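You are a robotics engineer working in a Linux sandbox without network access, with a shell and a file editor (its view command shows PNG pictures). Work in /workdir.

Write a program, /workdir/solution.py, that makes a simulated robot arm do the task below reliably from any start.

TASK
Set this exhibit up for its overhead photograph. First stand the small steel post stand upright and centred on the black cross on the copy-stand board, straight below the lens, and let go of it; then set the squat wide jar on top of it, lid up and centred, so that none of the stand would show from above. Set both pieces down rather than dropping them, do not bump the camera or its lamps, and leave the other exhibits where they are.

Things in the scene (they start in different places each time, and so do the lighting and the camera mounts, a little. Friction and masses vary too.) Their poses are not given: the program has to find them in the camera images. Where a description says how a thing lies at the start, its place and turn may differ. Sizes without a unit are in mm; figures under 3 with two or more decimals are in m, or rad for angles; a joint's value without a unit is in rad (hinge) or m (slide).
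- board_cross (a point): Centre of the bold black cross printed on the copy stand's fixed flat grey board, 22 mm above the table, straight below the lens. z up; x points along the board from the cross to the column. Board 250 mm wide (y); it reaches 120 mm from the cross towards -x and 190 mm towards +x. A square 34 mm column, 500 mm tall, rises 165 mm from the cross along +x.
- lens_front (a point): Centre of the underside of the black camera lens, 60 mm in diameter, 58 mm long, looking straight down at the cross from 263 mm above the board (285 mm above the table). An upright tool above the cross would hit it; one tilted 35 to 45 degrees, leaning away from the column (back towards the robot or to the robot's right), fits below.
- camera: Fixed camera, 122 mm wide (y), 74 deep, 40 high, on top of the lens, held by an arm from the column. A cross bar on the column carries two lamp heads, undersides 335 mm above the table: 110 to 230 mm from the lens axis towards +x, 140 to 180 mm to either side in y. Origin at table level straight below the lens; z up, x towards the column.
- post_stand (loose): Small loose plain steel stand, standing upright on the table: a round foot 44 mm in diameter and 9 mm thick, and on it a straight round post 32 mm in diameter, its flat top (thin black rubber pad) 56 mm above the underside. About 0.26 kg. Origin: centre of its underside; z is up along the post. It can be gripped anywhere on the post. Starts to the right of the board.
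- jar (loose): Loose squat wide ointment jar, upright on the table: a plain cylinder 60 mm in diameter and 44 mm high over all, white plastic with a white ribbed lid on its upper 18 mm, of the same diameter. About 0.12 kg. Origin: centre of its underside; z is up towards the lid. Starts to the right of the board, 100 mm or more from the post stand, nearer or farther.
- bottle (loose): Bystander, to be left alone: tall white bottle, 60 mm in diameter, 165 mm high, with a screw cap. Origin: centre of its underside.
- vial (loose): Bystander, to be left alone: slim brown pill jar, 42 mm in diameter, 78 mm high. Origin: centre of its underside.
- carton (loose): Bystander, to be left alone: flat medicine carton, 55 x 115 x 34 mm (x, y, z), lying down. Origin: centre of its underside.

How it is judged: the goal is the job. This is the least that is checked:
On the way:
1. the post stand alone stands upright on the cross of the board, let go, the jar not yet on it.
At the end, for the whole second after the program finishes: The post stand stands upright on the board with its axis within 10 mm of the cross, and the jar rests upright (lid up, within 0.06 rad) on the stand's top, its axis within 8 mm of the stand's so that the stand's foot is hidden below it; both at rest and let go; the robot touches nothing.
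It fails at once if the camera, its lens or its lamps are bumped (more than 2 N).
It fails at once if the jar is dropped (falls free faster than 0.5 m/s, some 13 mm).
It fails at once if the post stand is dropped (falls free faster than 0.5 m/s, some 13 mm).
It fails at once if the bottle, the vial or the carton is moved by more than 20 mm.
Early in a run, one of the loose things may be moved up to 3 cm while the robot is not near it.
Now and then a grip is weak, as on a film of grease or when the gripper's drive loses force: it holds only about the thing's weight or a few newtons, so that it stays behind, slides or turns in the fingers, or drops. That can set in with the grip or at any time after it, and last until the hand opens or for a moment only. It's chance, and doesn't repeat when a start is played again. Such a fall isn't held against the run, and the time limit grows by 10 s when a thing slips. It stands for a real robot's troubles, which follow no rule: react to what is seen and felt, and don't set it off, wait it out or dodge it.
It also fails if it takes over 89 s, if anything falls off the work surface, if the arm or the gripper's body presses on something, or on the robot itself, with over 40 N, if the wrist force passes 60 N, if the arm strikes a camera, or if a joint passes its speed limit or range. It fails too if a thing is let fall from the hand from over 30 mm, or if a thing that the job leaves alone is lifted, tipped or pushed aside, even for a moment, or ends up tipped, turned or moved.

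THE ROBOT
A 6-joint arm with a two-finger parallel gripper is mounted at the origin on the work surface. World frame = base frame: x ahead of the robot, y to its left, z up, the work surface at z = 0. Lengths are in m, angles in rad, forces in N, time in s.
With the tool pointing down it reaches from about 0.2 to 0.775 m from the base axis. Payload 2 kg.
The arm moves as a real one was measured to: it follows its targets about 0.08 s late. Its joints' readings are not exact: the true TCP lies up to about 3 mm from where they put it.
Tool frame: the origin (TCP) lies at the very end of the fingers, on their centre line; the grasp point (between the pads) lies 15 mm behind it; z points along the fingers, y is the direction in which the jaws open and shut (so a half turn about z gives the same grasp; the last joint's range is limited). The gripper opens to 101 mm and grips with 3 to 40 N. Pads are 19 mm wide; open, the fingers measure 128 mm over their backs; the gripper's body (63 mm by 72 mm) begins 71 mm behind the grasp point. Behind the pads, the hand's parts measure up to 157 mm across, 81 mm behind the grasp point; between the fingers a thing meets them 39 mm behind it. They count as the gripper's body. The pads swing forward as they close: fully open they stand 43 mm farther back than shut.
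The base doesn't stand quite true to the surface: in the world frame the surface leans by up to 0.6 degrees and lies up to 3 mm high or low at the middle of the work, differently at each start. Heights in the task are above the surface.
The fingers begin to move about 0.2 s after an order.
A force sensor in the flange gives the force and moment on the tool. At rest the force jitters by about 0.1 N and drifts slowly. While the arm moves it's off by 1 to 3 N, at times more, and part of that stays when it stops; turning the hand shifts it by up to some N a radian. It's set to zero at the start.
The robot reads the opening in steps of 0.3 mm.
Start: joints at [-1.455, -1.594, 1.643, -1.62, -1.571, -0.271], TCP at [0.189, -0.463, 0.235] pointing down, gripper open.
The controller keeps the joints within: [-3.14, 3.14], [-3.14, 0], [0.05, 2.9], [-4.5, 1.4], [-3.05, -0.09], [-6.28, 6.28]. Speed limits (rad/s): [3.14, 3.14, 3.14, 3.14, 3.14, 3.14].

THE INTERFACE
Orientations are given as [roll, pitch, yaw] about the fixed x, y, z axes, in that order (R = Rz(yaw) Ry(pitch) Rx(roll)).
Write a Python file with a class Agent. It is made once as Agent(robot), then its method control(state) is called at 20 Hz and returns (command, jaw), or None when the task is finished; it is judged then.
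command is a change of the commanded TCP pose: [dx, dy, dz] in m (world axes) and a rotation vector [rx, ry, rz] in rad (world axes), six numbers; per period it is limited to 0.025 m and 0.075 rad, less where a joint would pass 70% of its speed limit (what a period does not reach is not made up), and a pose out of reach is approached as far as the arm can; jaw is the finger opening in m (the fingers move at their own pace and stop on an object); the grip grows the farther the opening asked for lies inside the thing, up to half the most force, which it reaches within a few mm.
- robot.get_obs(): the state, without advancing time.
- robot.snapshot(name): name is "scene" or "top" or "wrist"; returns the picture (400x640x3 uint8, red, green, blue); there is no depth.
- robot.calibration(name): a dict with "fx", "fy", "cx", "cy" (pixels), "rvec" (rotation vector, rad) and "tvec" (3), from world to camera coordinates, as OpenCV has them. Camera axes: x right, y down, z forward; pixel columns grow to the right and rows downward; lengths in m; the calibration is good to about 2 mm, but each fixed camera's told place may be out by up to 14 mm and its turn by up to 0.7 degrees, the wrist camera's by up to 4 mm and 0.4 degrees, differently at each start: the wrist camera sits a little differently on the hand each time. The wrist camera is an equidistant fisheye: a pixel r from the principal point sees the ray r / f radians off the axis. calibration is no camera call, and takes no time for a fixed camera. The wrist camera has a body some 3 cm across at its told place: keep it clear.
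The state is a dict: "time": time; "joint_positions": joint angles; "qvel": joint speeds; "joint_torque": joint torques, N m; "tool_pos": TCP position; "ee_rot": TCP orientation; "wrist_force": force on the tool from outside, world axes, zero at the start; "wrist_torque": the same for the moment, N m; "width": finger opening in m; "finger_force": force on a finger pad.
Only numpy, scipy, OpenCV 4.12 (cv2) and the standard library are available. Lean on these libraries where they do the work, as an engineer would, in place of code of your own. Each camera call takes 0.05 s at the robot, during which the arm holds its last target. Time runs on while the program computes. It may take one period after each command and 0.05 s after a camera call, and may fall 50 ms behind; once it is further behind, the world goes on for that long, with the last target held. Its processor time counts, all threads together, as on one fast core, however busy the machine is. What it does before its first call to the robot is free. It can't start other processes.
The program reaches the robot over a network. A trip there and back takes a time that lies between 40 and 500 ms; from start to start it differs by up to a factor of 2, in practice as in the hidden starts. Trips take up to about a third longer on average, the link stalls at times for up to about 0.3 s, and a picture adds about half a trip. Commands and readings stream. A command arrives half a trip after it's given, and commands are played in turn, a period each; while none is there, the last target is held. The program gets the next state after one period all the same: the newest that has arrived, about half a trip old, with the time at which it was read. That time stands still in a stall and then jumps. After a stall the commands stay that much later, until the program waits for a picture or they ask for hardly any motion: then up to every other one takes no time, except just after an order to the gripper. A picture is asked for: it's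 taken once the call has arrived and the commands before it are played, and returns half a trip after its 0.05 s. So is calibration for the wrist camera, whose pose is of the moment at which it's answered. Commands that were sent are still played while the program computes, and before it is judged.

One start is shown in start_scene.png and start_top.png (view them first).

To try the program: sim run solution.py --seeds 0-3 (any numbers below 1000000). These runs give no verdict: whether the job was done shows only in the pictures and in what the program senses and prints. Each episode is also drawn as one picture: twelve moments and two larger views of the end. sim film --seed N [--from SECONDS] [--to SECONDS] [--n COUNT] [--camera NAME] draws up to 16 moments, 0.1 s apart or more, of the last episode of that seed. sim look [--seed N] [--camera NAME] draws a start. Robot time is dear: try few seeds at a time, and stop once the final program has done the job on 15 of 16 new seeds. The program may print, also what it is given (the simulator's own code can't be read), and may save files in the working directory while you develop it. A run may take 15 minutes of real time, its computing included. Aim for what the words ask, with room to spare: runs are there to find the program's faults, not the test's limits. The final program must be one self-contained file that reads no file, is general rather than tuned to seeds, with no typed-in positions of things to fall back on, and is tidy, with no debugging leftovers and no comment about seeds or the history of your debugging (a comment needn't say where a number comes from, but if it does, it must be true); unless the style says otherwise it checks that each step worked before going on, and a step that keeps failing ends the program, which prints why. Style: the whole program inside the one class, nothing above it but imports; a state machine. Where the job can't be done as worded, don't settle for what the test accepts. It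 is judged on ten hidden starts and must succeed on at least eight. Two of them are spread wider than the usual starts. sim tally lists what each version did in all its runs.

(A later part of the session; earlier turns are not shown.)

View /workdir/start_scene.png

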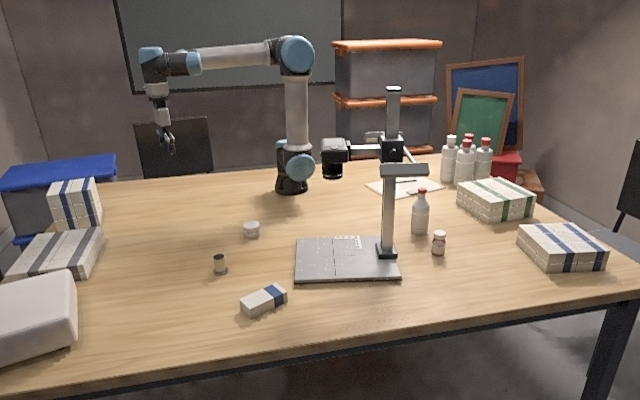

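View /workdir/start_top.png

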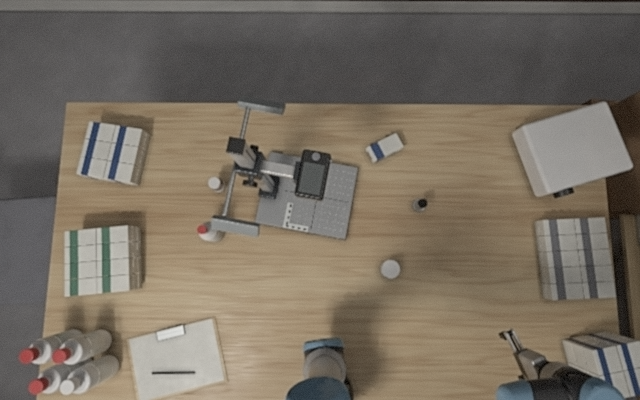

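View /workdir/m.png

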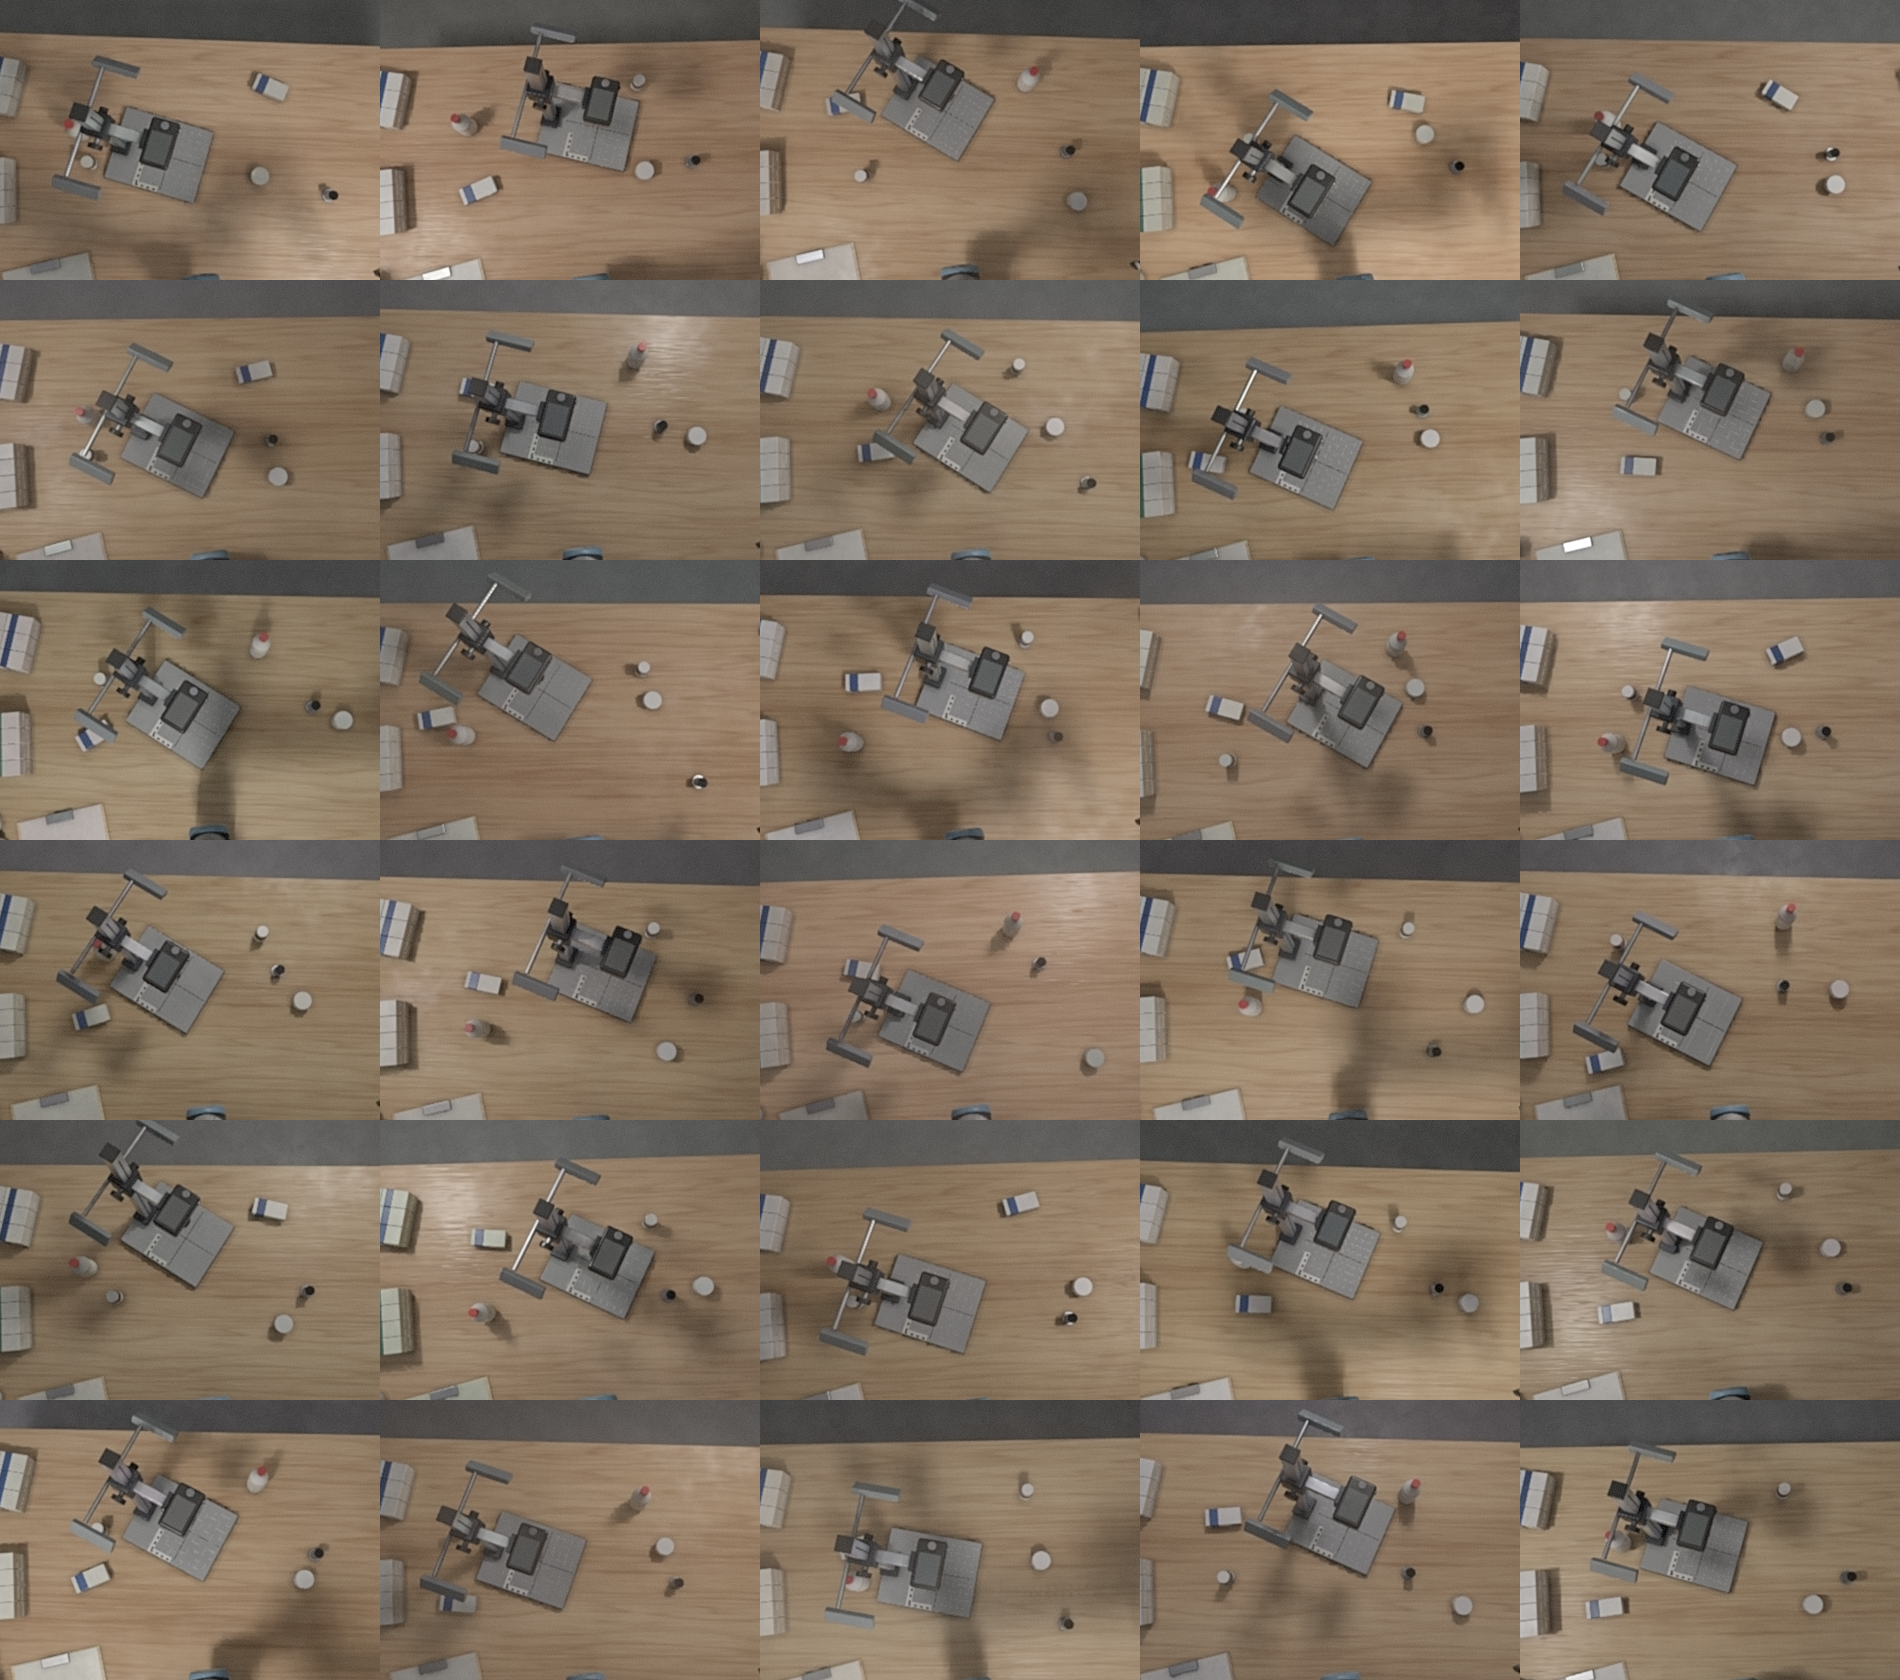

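```bash
cd /workdir; cat > a1.py <<'E'
import pickle,numpy as np,cv2,time
from scipy.spatial.transform import Rotation as Ro
K=pickle.load(open('d/p0_11345.pkl','rb'))['top'][1]
def proj(K,P):
    c=Ro.from_rotvec(K['rvec']).apply(P.reshape(-1,3))+K['tvec']
    return (c[:,:2]/c[:,2:]*[K['fx'],K['fy']]+[K['cx'],K['cy']]).reshape(P.shape[:-1]+(2,))
def plane(im,K,z,step):
    X,Y=np.meshgrid(np.arange(.15,.9,step),np.arange(-.55,.55,step),indexing='ij')
    P=np.dstack([X,Y,X*0+z]); return cv2.remap(im,proj(K,P).astype('f4'),None,1).astype('f4'),P
def board(im,K):
    v,P=plane(im,K,.022,.005)
    w=(v[...,0]-v[...,2])/(v[...,0]+v[...,2]+10); g=np.clip(1.6-2*w/np.median(w),0,1)
    a=np.arange(-52,53)*.005; X,Y=np.meshgrid(a,a,indexing='ij'); best=(-9,)
    for yaw in np.radians(np.arange(0,140,2)):
        u=X*np.cos(yaw)+Y*np.sin(yaw); s=-X*np.sin(yaw)+Y*np.cos(yaw)
        d=np.maximum(abs(u-.035)-.155,abs(s)-.125); i=(d<0)&(d>-.025); o=(d>0)&(d<.025)
        r=cv2.filter2D(g,-1,(i/i.sum()-o/o.sum()).astype('f4'))
        if r.max()>best[0]: best=(r.max(),P.reshape(-1,3)[r.argmax()],yaw)
    return best
def disc(im,K,z,r,white,B):
    st=.003
    v,P=plane(im,K,z,st)
    f=np.log(v[...,2]+10) if white else -np.log(v[...,0]+10)
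    f=cv2.GaussianBlur(f,(0,0),.7)
    def ring(r): return np.array([cv2.warpAffine(f,np.array([[1,0,r/st*np.cos(a)],[0,1,r/st*np.sin(a)]]),f.shape[::-1],borderMode=1) for a in np.arange(16)*np.pi/8])
    i,o=ring(r-.006),ring(r+(.006 if white else .018))
    s=np.sort(i-o,0)[:8].mean(0)-i.std(0)-abs(f-i.mean(0))
    L=Ro.from_euler('z',-B[2]).apply((P-B[1]).reshape(-1,3)).reshape(P.shape)
    s[(L[...,0]>-.125)&(L[...,1]>-.13)]=-1
    s[(L[...,0]>-.07)&(L[...,1]>-.2)|(L[...,0]>.05)]=-1
    p=P.reshape(-1,3)[s.argmax()]; m=s.max(); s[np.linalg.norm(P-p,axis=2)<.03]=-1
    return p,m,s.max()
if __name__=='__main__':
  out=[]
  np.set_printoptions(precision=3,suppress=True)
  for n in range(48):
    bgr=cv2.imread(f'tops/{n}.png'); im=bgr[...,::-1].copy(); t=time.process_time()
    B=board(im,K); p=disc(im,K,.056,.016,0,B); j=disc(im,K,.044,.03,1,B)
    print(n,'%.2f'%B[0],B[1][:2],'%.0f'%np.degrees(B[2]),p[0][:2],np.array(p[1:]),j[0][:2],np.array(j[1:]),'%.2f'%(time.process_time()-t))
    C=B[1]+Ro.from_euler('z',B[2]).apply([[-.12,-.125,0],[.19,-.125,0],[.19,.125,0],[-.12,.125,0]])
    cv2.polylines(bgr,[proj(K,C).round().astype(int)],True,(0,255,0))
    cv2.circle(bgr,proj(K,p[0]).round().astype(int),12,(0,0,255));cv2.circle(bgr,proj(K,j[0]).round().astype(int),14,(255,0,0))
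    out.append(cv2.resize(bgr[80:320,180:490],None,fx=.8,fy=.8))
  cv2.imwrite('m.png',np.vstack([np.hstack(out[i:i+8]) for i in range(0,48,8)]))
E
python3 a1.py
```

View /workdir/m.png

```text
0 0.87 [0.495 0.105] 58 [ 0.63 -0.16] [1.014 0.188] [ 0.447 -0.247] [0.481 0.001] 0.41
1 0.82 [0.605 0.17 ] 80 [ 0.54 -0.28] [0.808 0.403] [ 0.456 -0.322] [0.314 0.098] 0.53
2 0.84 [0.595 0.105] 58 [ 0.657 -0.181] [0.697 0.192] [ 0.441 -0.265] [ 0.437 -0.005] 0.51
3 0.84 [0.51 0.07] 68 [ 0.606 -0.274] [0.848 0.213] [ 0.489 -0.256] [ 0.381 -0.008] 0.51
4 0.80 [0.53 0.01] 58 [ 0.63  -0.253] [0.628 0.179] [ 0.387 -0.28 ] [ 0.302 -0.001] 0.50
5 0.88 [0.57  0.135] 64 [ 0.441 -0.328] [0.823 0.179] [ 0.531 -0.199] [ 0.477 -0.002] 0.52
6 0.85 [0.53  0.125] 64 [ 0.441 -0.307] [0.587 0.17 ] [ 0.618 -0.292] [ 0.419 -0.01 ] 0.51
7 0.79 [0.675 0.075] 60 [ 0.516 -0.226] [0.778 0.175] [ 0.384 -0.199] [ 0.45  -0.004] 0.51
8 0.87 [0.57 0.14] 74 [ 0.435 -0.391] [0.714 0.301] [ 0.501 -0.157] [0.32  0.103] 0.53
9 0.68 [ 0.665 -0.025] 76 [ 0.549 -0.34 ] [0.676 0.187] [ 0.519 -0.175] [ 0.439 -0.006] 0.51
10 0.68 [0.725 0.08 ] 58 [ 0.582 -0.325] [0.628 0.115] [ 0.417 -0.343] [0.347 0.02 ] 0.51
11 0.79 [0.445 0.095] 58 [ 0.528 -0.352] [0.722 0.24 ] [ 0.639 -0.244] [0.361 0.087] 0.51
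12 0.90 [0.49  0.145] 60 [ 0.573 -0.34 ] [0.552 0.435] [ 0.471 -0.34 ] [0.45  0.152] 0.53
13 0.84 [0.53 0.08] 64 [ 0.555 -0.202] [0.534 0.351] [ 0.432 -0.214] [0.382 0.098] 0.53
14 0.84 [0.595 0.09 ] 76 [ 0.597 -0.232] [0.678 0.339] [ 0.564 -0.349] [ 0.476 -0.007] 0.51
15 0.79 [ 0.55 -0.03] 56 [ 0.411 -0.382] [0.479 0.298] [ 0.597 -0.277] [ 0.319 -0.004] 0.50
16 0.85 [0.49 0.12] 66 [ 0.651 -0.241] [0.702 0.156] [ 0.555 -0.262] [ 0.455 -0.006] 0.51
17 0.81 [0.655 0.025] 64 [ 0.558 -0.322] [0.516 0.087] [ 0.654 -0.28 ] [0.341 0.029] 0.51
18 0.86 [0.56  0.065] 56 [ 0.597 -0.343] [0.718 0.121] [ 0.549 -0.433] [ 0.517 -0.   ] 0.50
19 0.85 [0.655 0.16 ] 58 [ 0.348 -0.349] [0.438 0.311] [ 0.618 -0.205] [ 0.395 -0.   ] 0.51
20 0.69 [ 0.645 -0.03 ] 68 [ 0.495 -0.28 ] [0.292 0.216] [ 0.591 -0.259] [ 0.459 -0.005] 0.51
21 0.79 [ 0.565 -0.01 ] 60 [ 0.516 -0.247] [0.709 0.217] [ 0.66  -0.214] [ 0.297 -0.004] 0.53
22 0.84 [0.5   0.005] 72 [ 0.513 -0.307] [0.874 0.391] [ 0.498 -0.196] [0.422 0.097] 0.52
23 0.86 [0.615 0.12 ] 58 [ 0.651 -0.229] [0.576 0.322] [ 0.549 -0.301] [0.449 0.001] 0.51
24 0.68 [ 0.64 -0.07] 66 [ 0.555 -0.352] [0.564 0.13 ] [ 0.387 -0.241] [ 0.38  -0.005] 0.51
25 0.80 [0.48 0.09] 66 [ 0.675 -0.232] [0.503 0.251] [ 0.363 -0.394] [ 0.17  -0.004] 0.52
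26 0.74 [0.685 0.055] 72 [ 0.384 -0.268] [0.639 0.2  ] [ 0.537 -0.406] [ 0.368 -0.003] 0.54
27 0.87 [0.505 0.125] 62 [ 0.6   -0.175] [0.749 0.339] [ 0.588 -0.358] [ 0.312 -0.009] 0.50
28 0.74 [0.7   0.085] 56 [ 0.516 -0.319] [0.702 0.336] [ 0.408 -0.232] [0.33  0.107] 0.50
29 0.82 [ 0.59  -0.055] 64 [ 0.501 -0.256] [0.836 0.128] [ 0.531 -0.37 ] [ 0.404 -0.005] 0.50
30 0.87 [0.475 0.105] 72 [ 0.426 -0.322] [0.695 0.32 ] [ 0.528 -0.367] [0.455 0.118] 0.49
31 0.71 [0.655 0.055] 66 [ 0.522 -0.286] [0.658 0.14 ] [ 0.474 -0.382] [ 0.304 -0.005] 0.48
32 0.85 [0.62 0.05] 66 [ 0.522 -0.376] [0.794 0.188] [ 0.657 -0.334] [0.422 0.002] 0.49
33 0.82 [0.655 0.07 ] 62 [ 0.57  -0.352] [0.804 0.085] [ 0.489 -0.304] [0.466 0.036] 0.49
34 0.83 [0.55  0.165] 70 [ 0.474 -0.28 ] [0.448 0.305] [ 0.597 -0.244] [0.274 0.001] 0.50
35 0.85 [0.51  0.105] 78 [ 0.345 -0.307] [0.54  0.186] [ 0.549 -0.229] [ 0.476 -0.004] 0.51
36 0.71 [0.67  0.005] 64 [ 0.51 -0.19] [0.679 0.225] [ 0.402 -0.358] [ 0.344 -0.003] 0.50
37 0.80 [0.6  0.09] 74 [ 0.495 -0.388] [0.815 0.255] [ 0.405 -0.262] [ 0.414 -0.004] 0.51
38 0.84 [0.6  0.11] 70 [ 0.414 -0.406] [0.467 0.31 ] [ 0.654 -0.205] [0.273 0.001] 0.50
39 0.84 [0.645 0.145] 64 [ 0.411 -0.196] [0.944 0.239] [ 0.669 -0.154] [0.346 0.072] 0.49
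40 0.81 [ 0.525 -0.025] 58 [ 0.471 -0.334] [0.618 0.335] [ 0.654 -0.289] [0.312 0.074] 0.49
41 0.72 [0.645 0.02 ] 76 [ 0.567 -0.205] [0.607 0.195] [ 0.528 -0.337] [ 0.419 -0.   ] 0.50
42 0.83 [0.605 0.125] 70 [ 0.606 -0.343] [0.43 0.2 ] [ 0.432 -0.307] [ 0.341 -0.004] 0.49
43 0.82 [ 0.505 -0.04 ] 74 [ 0.519 -0.301] [0.853 0.063] [ 0.42  -0.355] [ 0.381 -0.004] 0.49
44 0.85 [0.51 0.08] 80 [ 0.57  -0.166] [0.82  0.102] [ 0.456 -0.226] [ 0.304 -0.013] 0.49
45 0.76 [ 0.56 -0.09] 74 [ 0.513 -0.298] [0.959 0.127] [ 0.558 -0.382] [ 0.496 -0.009] 0.51
46 0.81 [0.56  0.005] 72 [ 0.687 -0.154] [0.927 0.083] [ 0.573 -0.454] [ 0.318 -0.007] 0.51
47 0.75 [0.7   0.085] 60 [ 0.636 -0.217] [0.783 0.407] [ 0.552 -0.25 ] [0.479 0.117] 0.55
```

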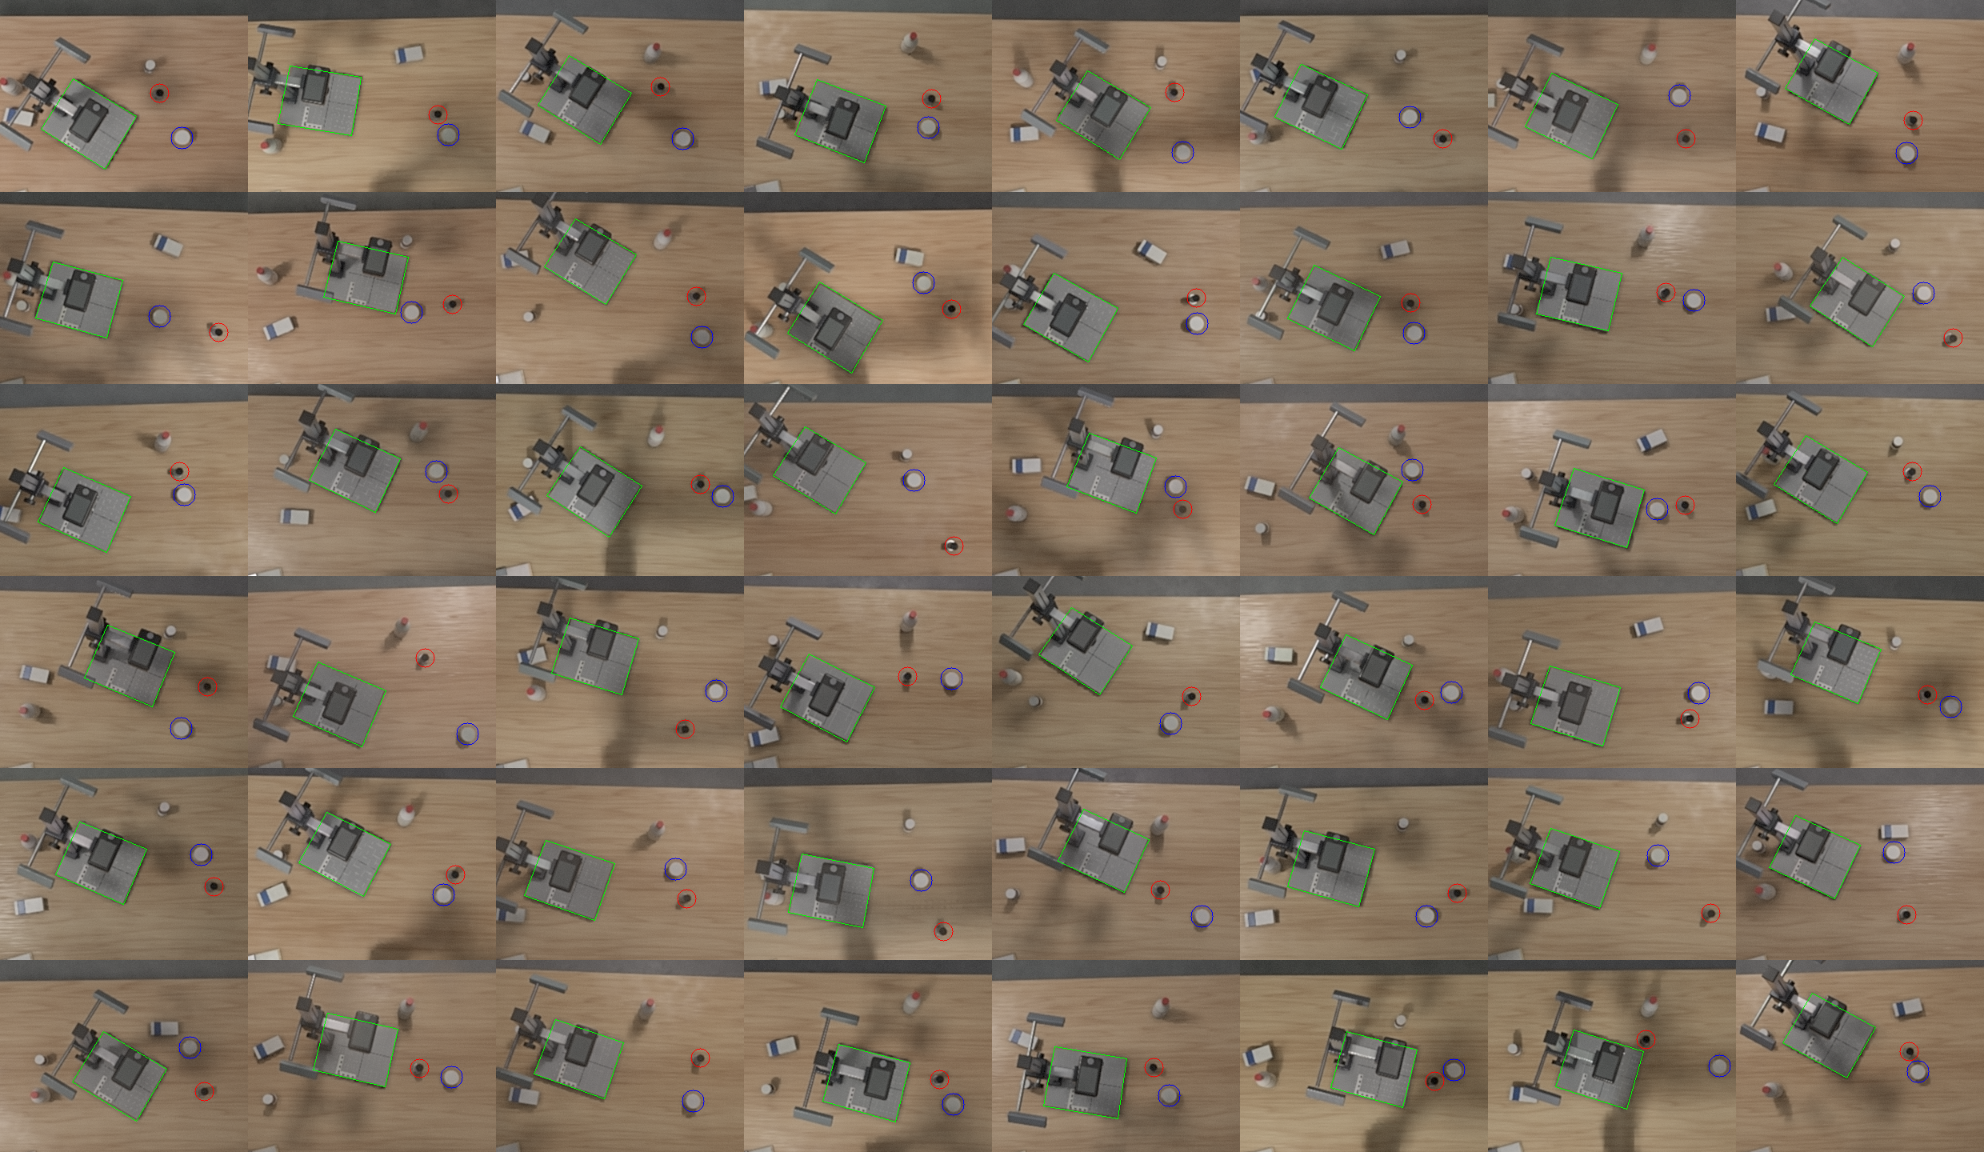

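```bash
cd /workdir; (sed -n '1,/^if __name__/p' a1.py | grep -v "^if __name__" | grep -v "^K=pickle"; cat <<'E'
def rot(h,t): return Ro.from_euler('z',h)*Ro.from_euler('y',-t)*Ro.from_euler('x',np.pi)
class Agent:
    def __init__(s, r): s.r=r; s.g=s.run(); s.jaw=.101; s.D=[]
    def control(s, st): s.st=st; return next(s.g,None)
    def move(s,p,R):
        p0,R0=s.p,s.R; w=(R*R0.inv()).as_rotvec(); n=int(max(np.linalg.norm(p-p0)/.2,np.linalg.norm(w)/.8,.5)*20)
        for d in np.diff(.5-.5*np.cos(np.linspace(0,np.pi,n+1))): yield np.r_[(p-p0)*d,w*d],s.jaw
        s.p,s.R=p,R
        yield from s.wait(8)
    def wait(s,n):
        for i in range(n): yield np.zeros(6),s.jaw
    def snap(s,tag):
        s.D.append((tag,s.r.snapshot('wrist'),s.r.calibration('wrist'),s.r.get_obs())); o=s.D[-1][3]
        print(tag,o['time'],(o['tool_pos']-s.p).round(4),o['joint_positions'].round(2),o['wrist_force'].round(1),o['width'])
    def run(s):
        s.p=s.st['tool_pos']; s.R=Ro.from_euler('xyz',s.st['ee_rot'])
        im=s.r.snapshot('top');K=s.r.calibration('top');B=board(im,K);p=disc(im,K,.056,.016,0,B)[0]; j=disc(im,K,.044,.03,1,B)[0]
        R=rot(B[2],np.radians(52)); h=np.array([np.cos(B[2]),np.sin(B[2]),0]); Z=np.array([0,0,1.])
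        yield from s.move(B[1]-.2*h+.14*Z,R); s.snap('b0')
        yield from s.move(B[1]-.08*h+.09*Z,R); s.snap('b1')
        yield from s.move(B[1]-.04*h+.04*Z,R); s.snap('b2')
        for w in (.08,.06,.032,0):
            s.jaw=w; yield from s.wait(14); s.snap('w')
        s.jaw=.101
        yield from s.move(B[1]-.12*h+.09*Z,R)
        yield from s.move(p-.05*h+.05*Z,R); s.snap('p0')
        yield from s.move(p-.02*h+.015*Z,R); s.snap('p1')
        yield from s.move(p-.05*h+.05*Z,R)
        yield from s.move(j-.05*h+.06*Z,R); s.snap('j0')
        yield from s.move(j-.02*h+.02*Z,R); s.snap('j1')
        pickle.dump((s.D,B,p,j),open('d/p1.pkl','wb'))
E
) > p1.py; sim run p1.py --seeds 0; python3 - <<'E'
import pickle,cv2,numpy as np
D=pickle.load(open('d/p1.pkl','rb'))[0]; im=[d[1][...,::-1] for d in D]; im.append(im[0]*0)
cv2.imwrite('m.png',np.vstack([np.hstack(im[i:i+3]) for i in range(0,12,3)]))
E
```

View /workdir/m.png

View /workdir/pics/film_2_0.png

```text
seed 0: ran (20.96 s, 0.22 s of it while the program computed)
  peaks (forces smoothed over 0.04 s; joint_speed as a share of its limit): {'wrist_N': 1.81, 'joint_speed': 0.44}
  printed:
    b0 4.075 [-0.  0. -0.] [-1.22 -1.77  2.16 -1.3  -0.9  -2.47] [-6.1 -6.2 -3.8] 0.10082
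    b1 5.5167 [ 0. -0.  0.] [-0.91 -1.75  2.35 -1.76 -0.74 -2.11] [-6.  -6.8 -3.7] 0.10082
    b2 6.8 [ 0.  0. -0.] [-0.8  -1.61  2.45 -2.11 -0.7  -1.95] [-5.5 -6.2 -3.4] 0.10082
    w 7.9333 [ 0.  0. -0.] [-0.8  -1.61  2.45 -2.11 -0.7  -1.95] [-5.2 -6.3 -3.8] 0.080088
    w 9.025 [-0.  0. -0.] [-0.8  -1.61  2.45 -2.11 -0.7  -1.95] [-5.3 -6.3 -3.6] 0.059924000000000005
    w 10.1417 [ 0. -0. -0.] [-0.8  -1.61  2.45 -2.11 -0.7  -1.95] [-5.6 -6.3 -3.6] 0.032092
    w 11.2583 [-0.  0. -0.] [-0.8  -1.61  2.45 -2.11 -0.7  -1.95] [-5.5 -6.6 -3.6] -0.0
    p0 14.2667 [ 0.  0. -0.] [-0.96 -1.13  1.63 -1.62 -0.76 -2.17] [-5.8 -6.1 -3.8] 0.10082
    p1 15.5667 [ 0. -0.  0.] [-0.91 -1.09  1.7  -1.76 -0.74 -2.11] [-5.8 -6.5 -3.4] 0.10082
    j0 18.275 [0. 0. 0.] [-1.3  -1.21  1.71 -1.35 -0.95 -2.55] [-5.3 -5.6 -3.9] 0.10082
    j1 19.5917 [-0. -0.  0.] [-1.26 -1.19  1.81 -1.49 -0.92 -2.51] [-5.5 -6.1 -3.6] 0.10082
seed 0 drawn, picture: /workdir/pics/film_2_0.png
1 run
```

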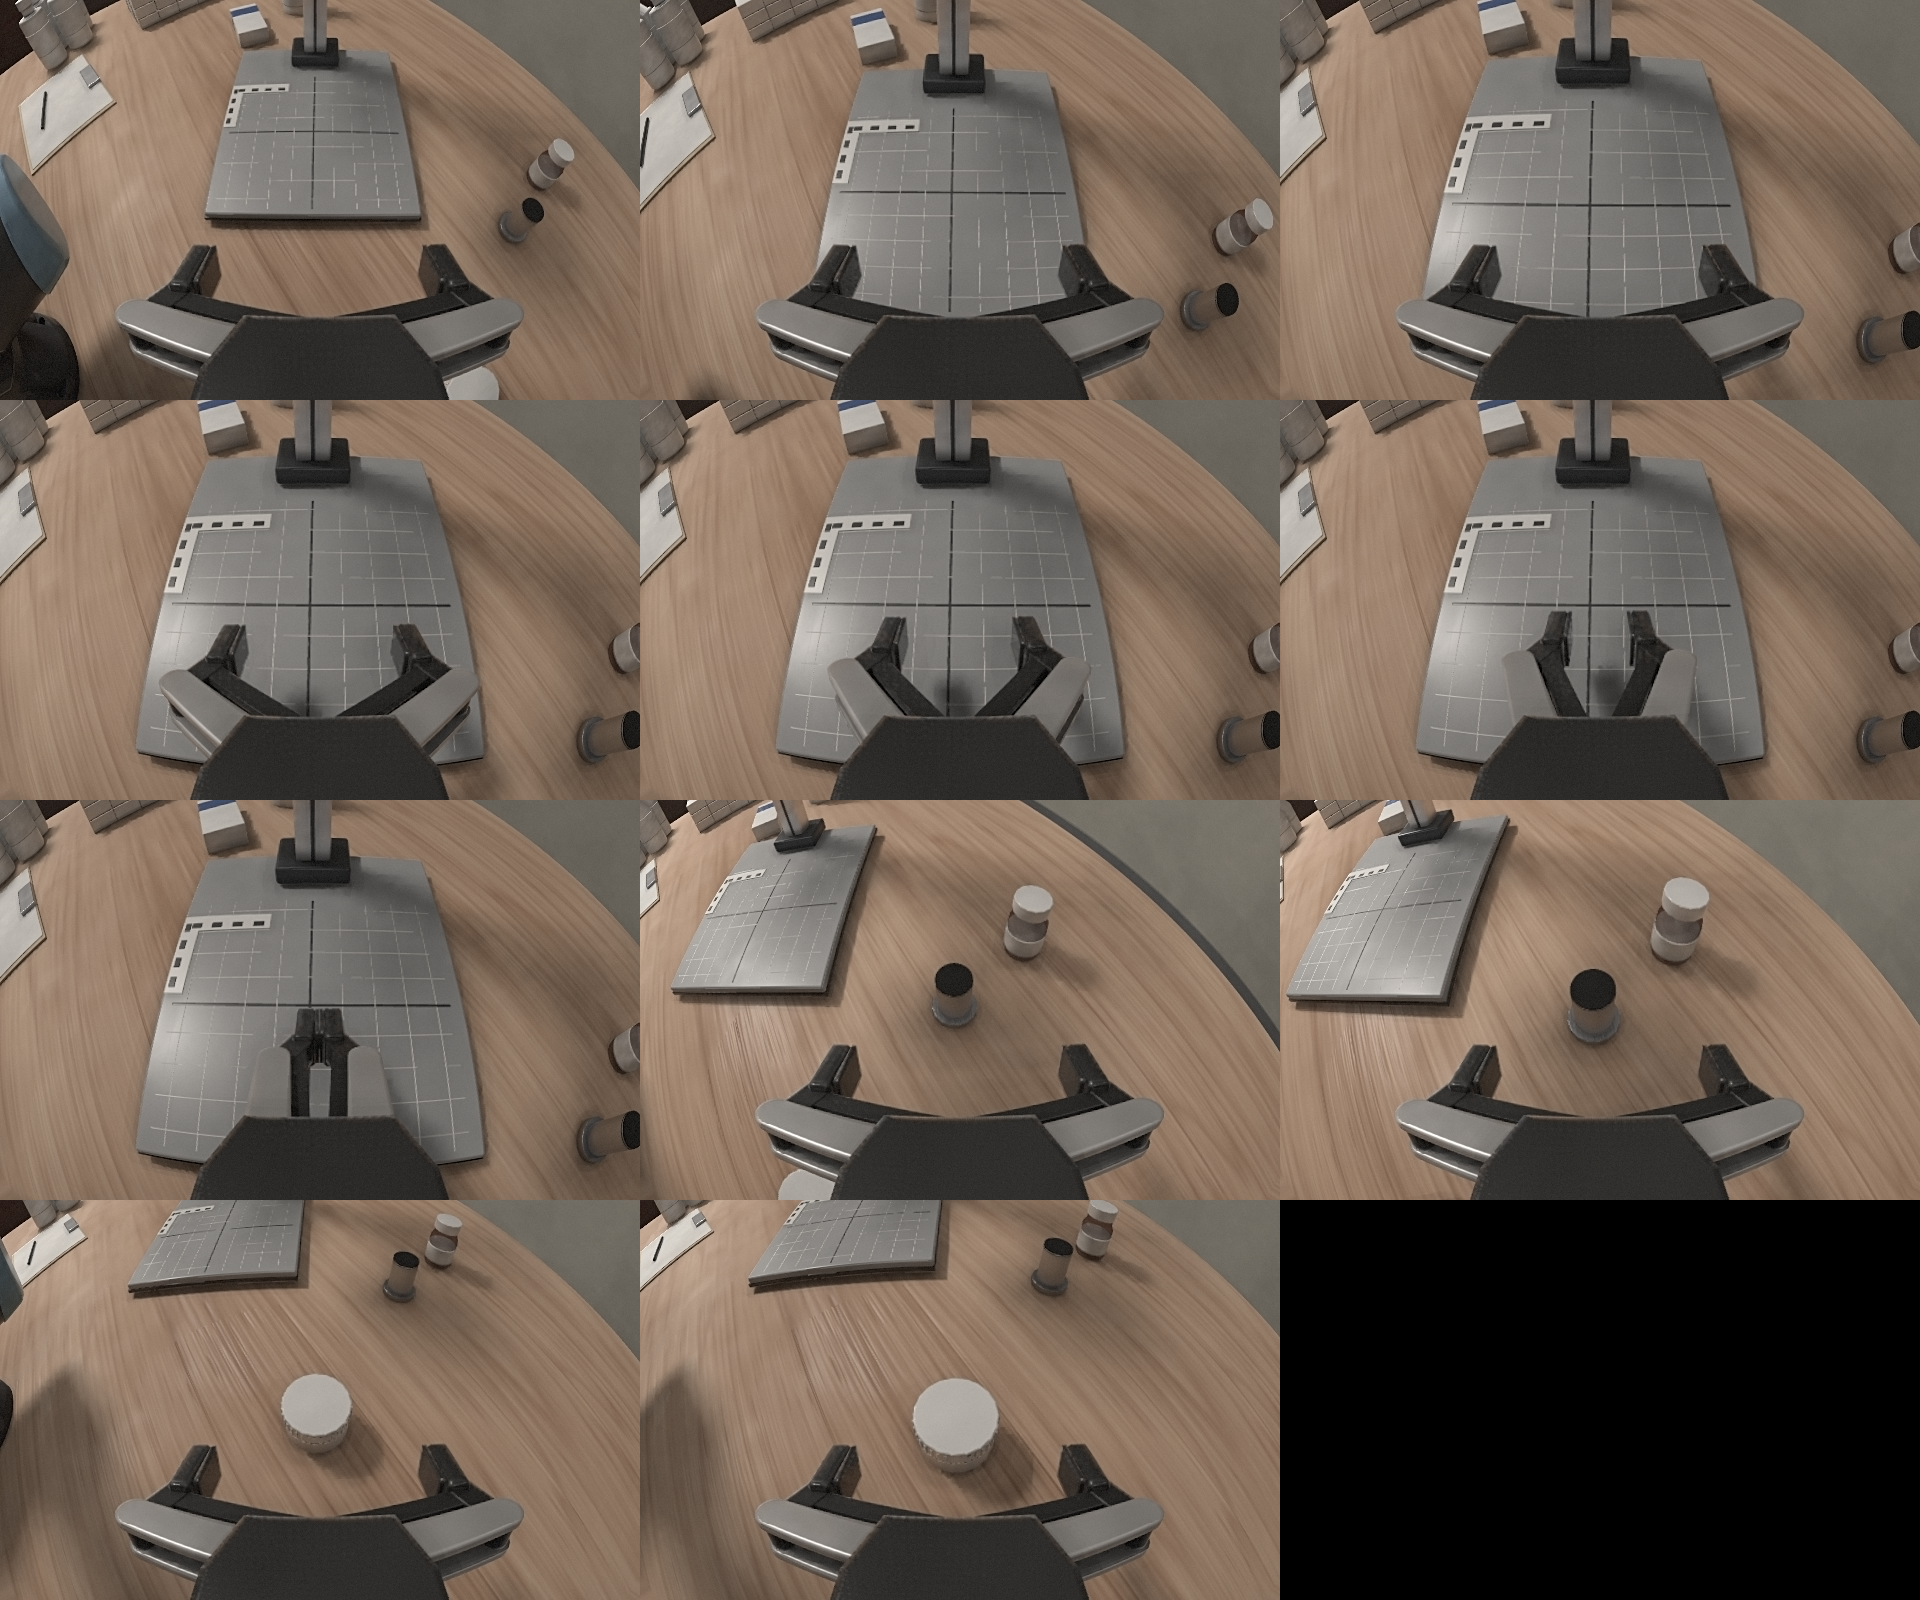

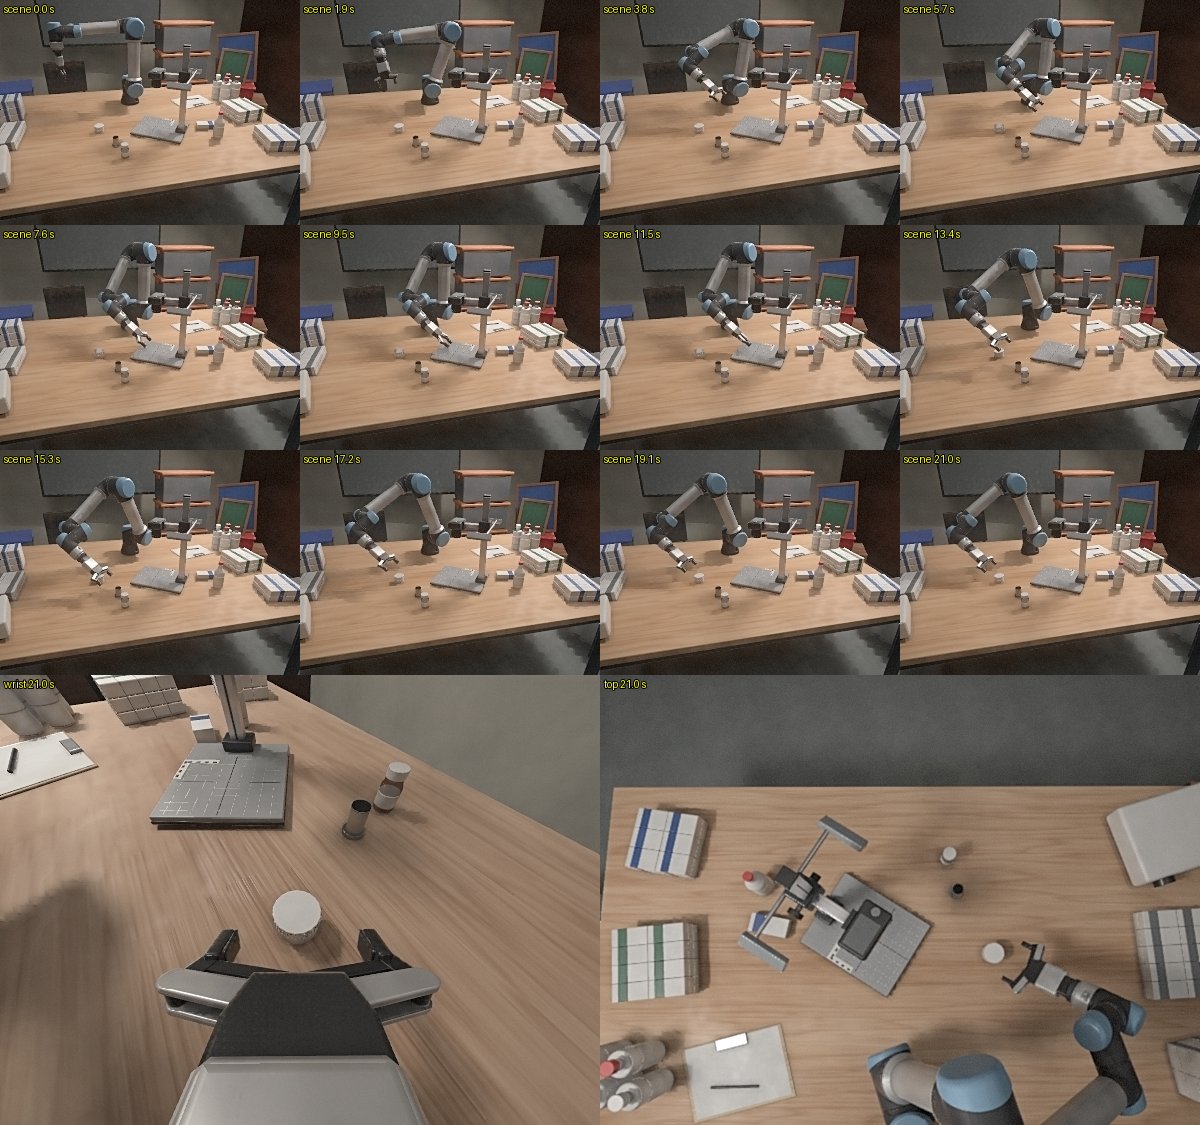

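```bash
cd /workdir; cat > a2.py <<'E'
import pickle,cv2,numpy as np
from scipy.spatial.transform import Rotation as Ro
np.set_printoptions(precision=4,suppress=True)
D,B,p,j=pickle.load(open('d/p1.pkl','rb'))
for d in D[::3]:
    k,st=d[2:]; Rt=Ro.from_euler('xyz',st['ee_rot']).as_matrix(); R=Ro.from_rotvec(k['rvec']).as_matrix(); o=Rt.T@(-R.T@k['tvec']-st['tool_pos']); M=Rt.T@R.T; print(o,Ro.from_matrix(M).as_rotvec())
for w,v in ((0,209.5),(32,211.5),(60,217.5),(80,225.5),(101,245.5)):
    a=(v-k['cy'])/k['fy']; r=M@[0,np.sin(a),np.cos(a)]
    print(w,[ (o+r*(x-o[0])/r[0])[2].round(4) for x in (.006,.0075,.0095)])
cv2.imwrite('m.png',np.vstack([np.hstack([cv2.resize(D[i][1][150:330,200:440],None,fx=4,fy=4,interpolation=2) for i in r]) for r in ((4,5),(8,10))])[...,::-1])
print(B,p,j)
E
python3 a2.py
```

View /workdir/m.png

```text
[ 0.087   0.0025 -0.1739] [-0.3112 -0.3105  1.5474]
[ 0.087   0.0025 -0.1739] [-0.3112 -0.3105  1.5474]
[ 0.087   0.0025 -0.1739] [-0.3112 -0.3105  1.5474]
[ 0.087   0.0025 -0.1739] [-0.3112 -0.3105  1.5474]
0 [np.float64(-0.0025), np.float64(-0.0057), np.float64(-0.0099)]
32 [np.float64(-0.0052), np.float64(-0.0084), np.float64(-0.0125)]
60 [np.float64(-0.0131), np.float64(-0.0161), np.float64(-0.02)]
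80 [np.float64(-0.0227), np.float64(-0.0255), np.float64(-0.0292)]
101 [np.float64(-0.0431), np.float64(-0.0456), np.float64(-0.0488)]
(np.float32(0.87429017), array([0.495, 0.105, 0.022]), np.float64(1.0122909661567112)) [ 0.63  -0.16   0.056] [ 0.447 -0.247  0.044]
```

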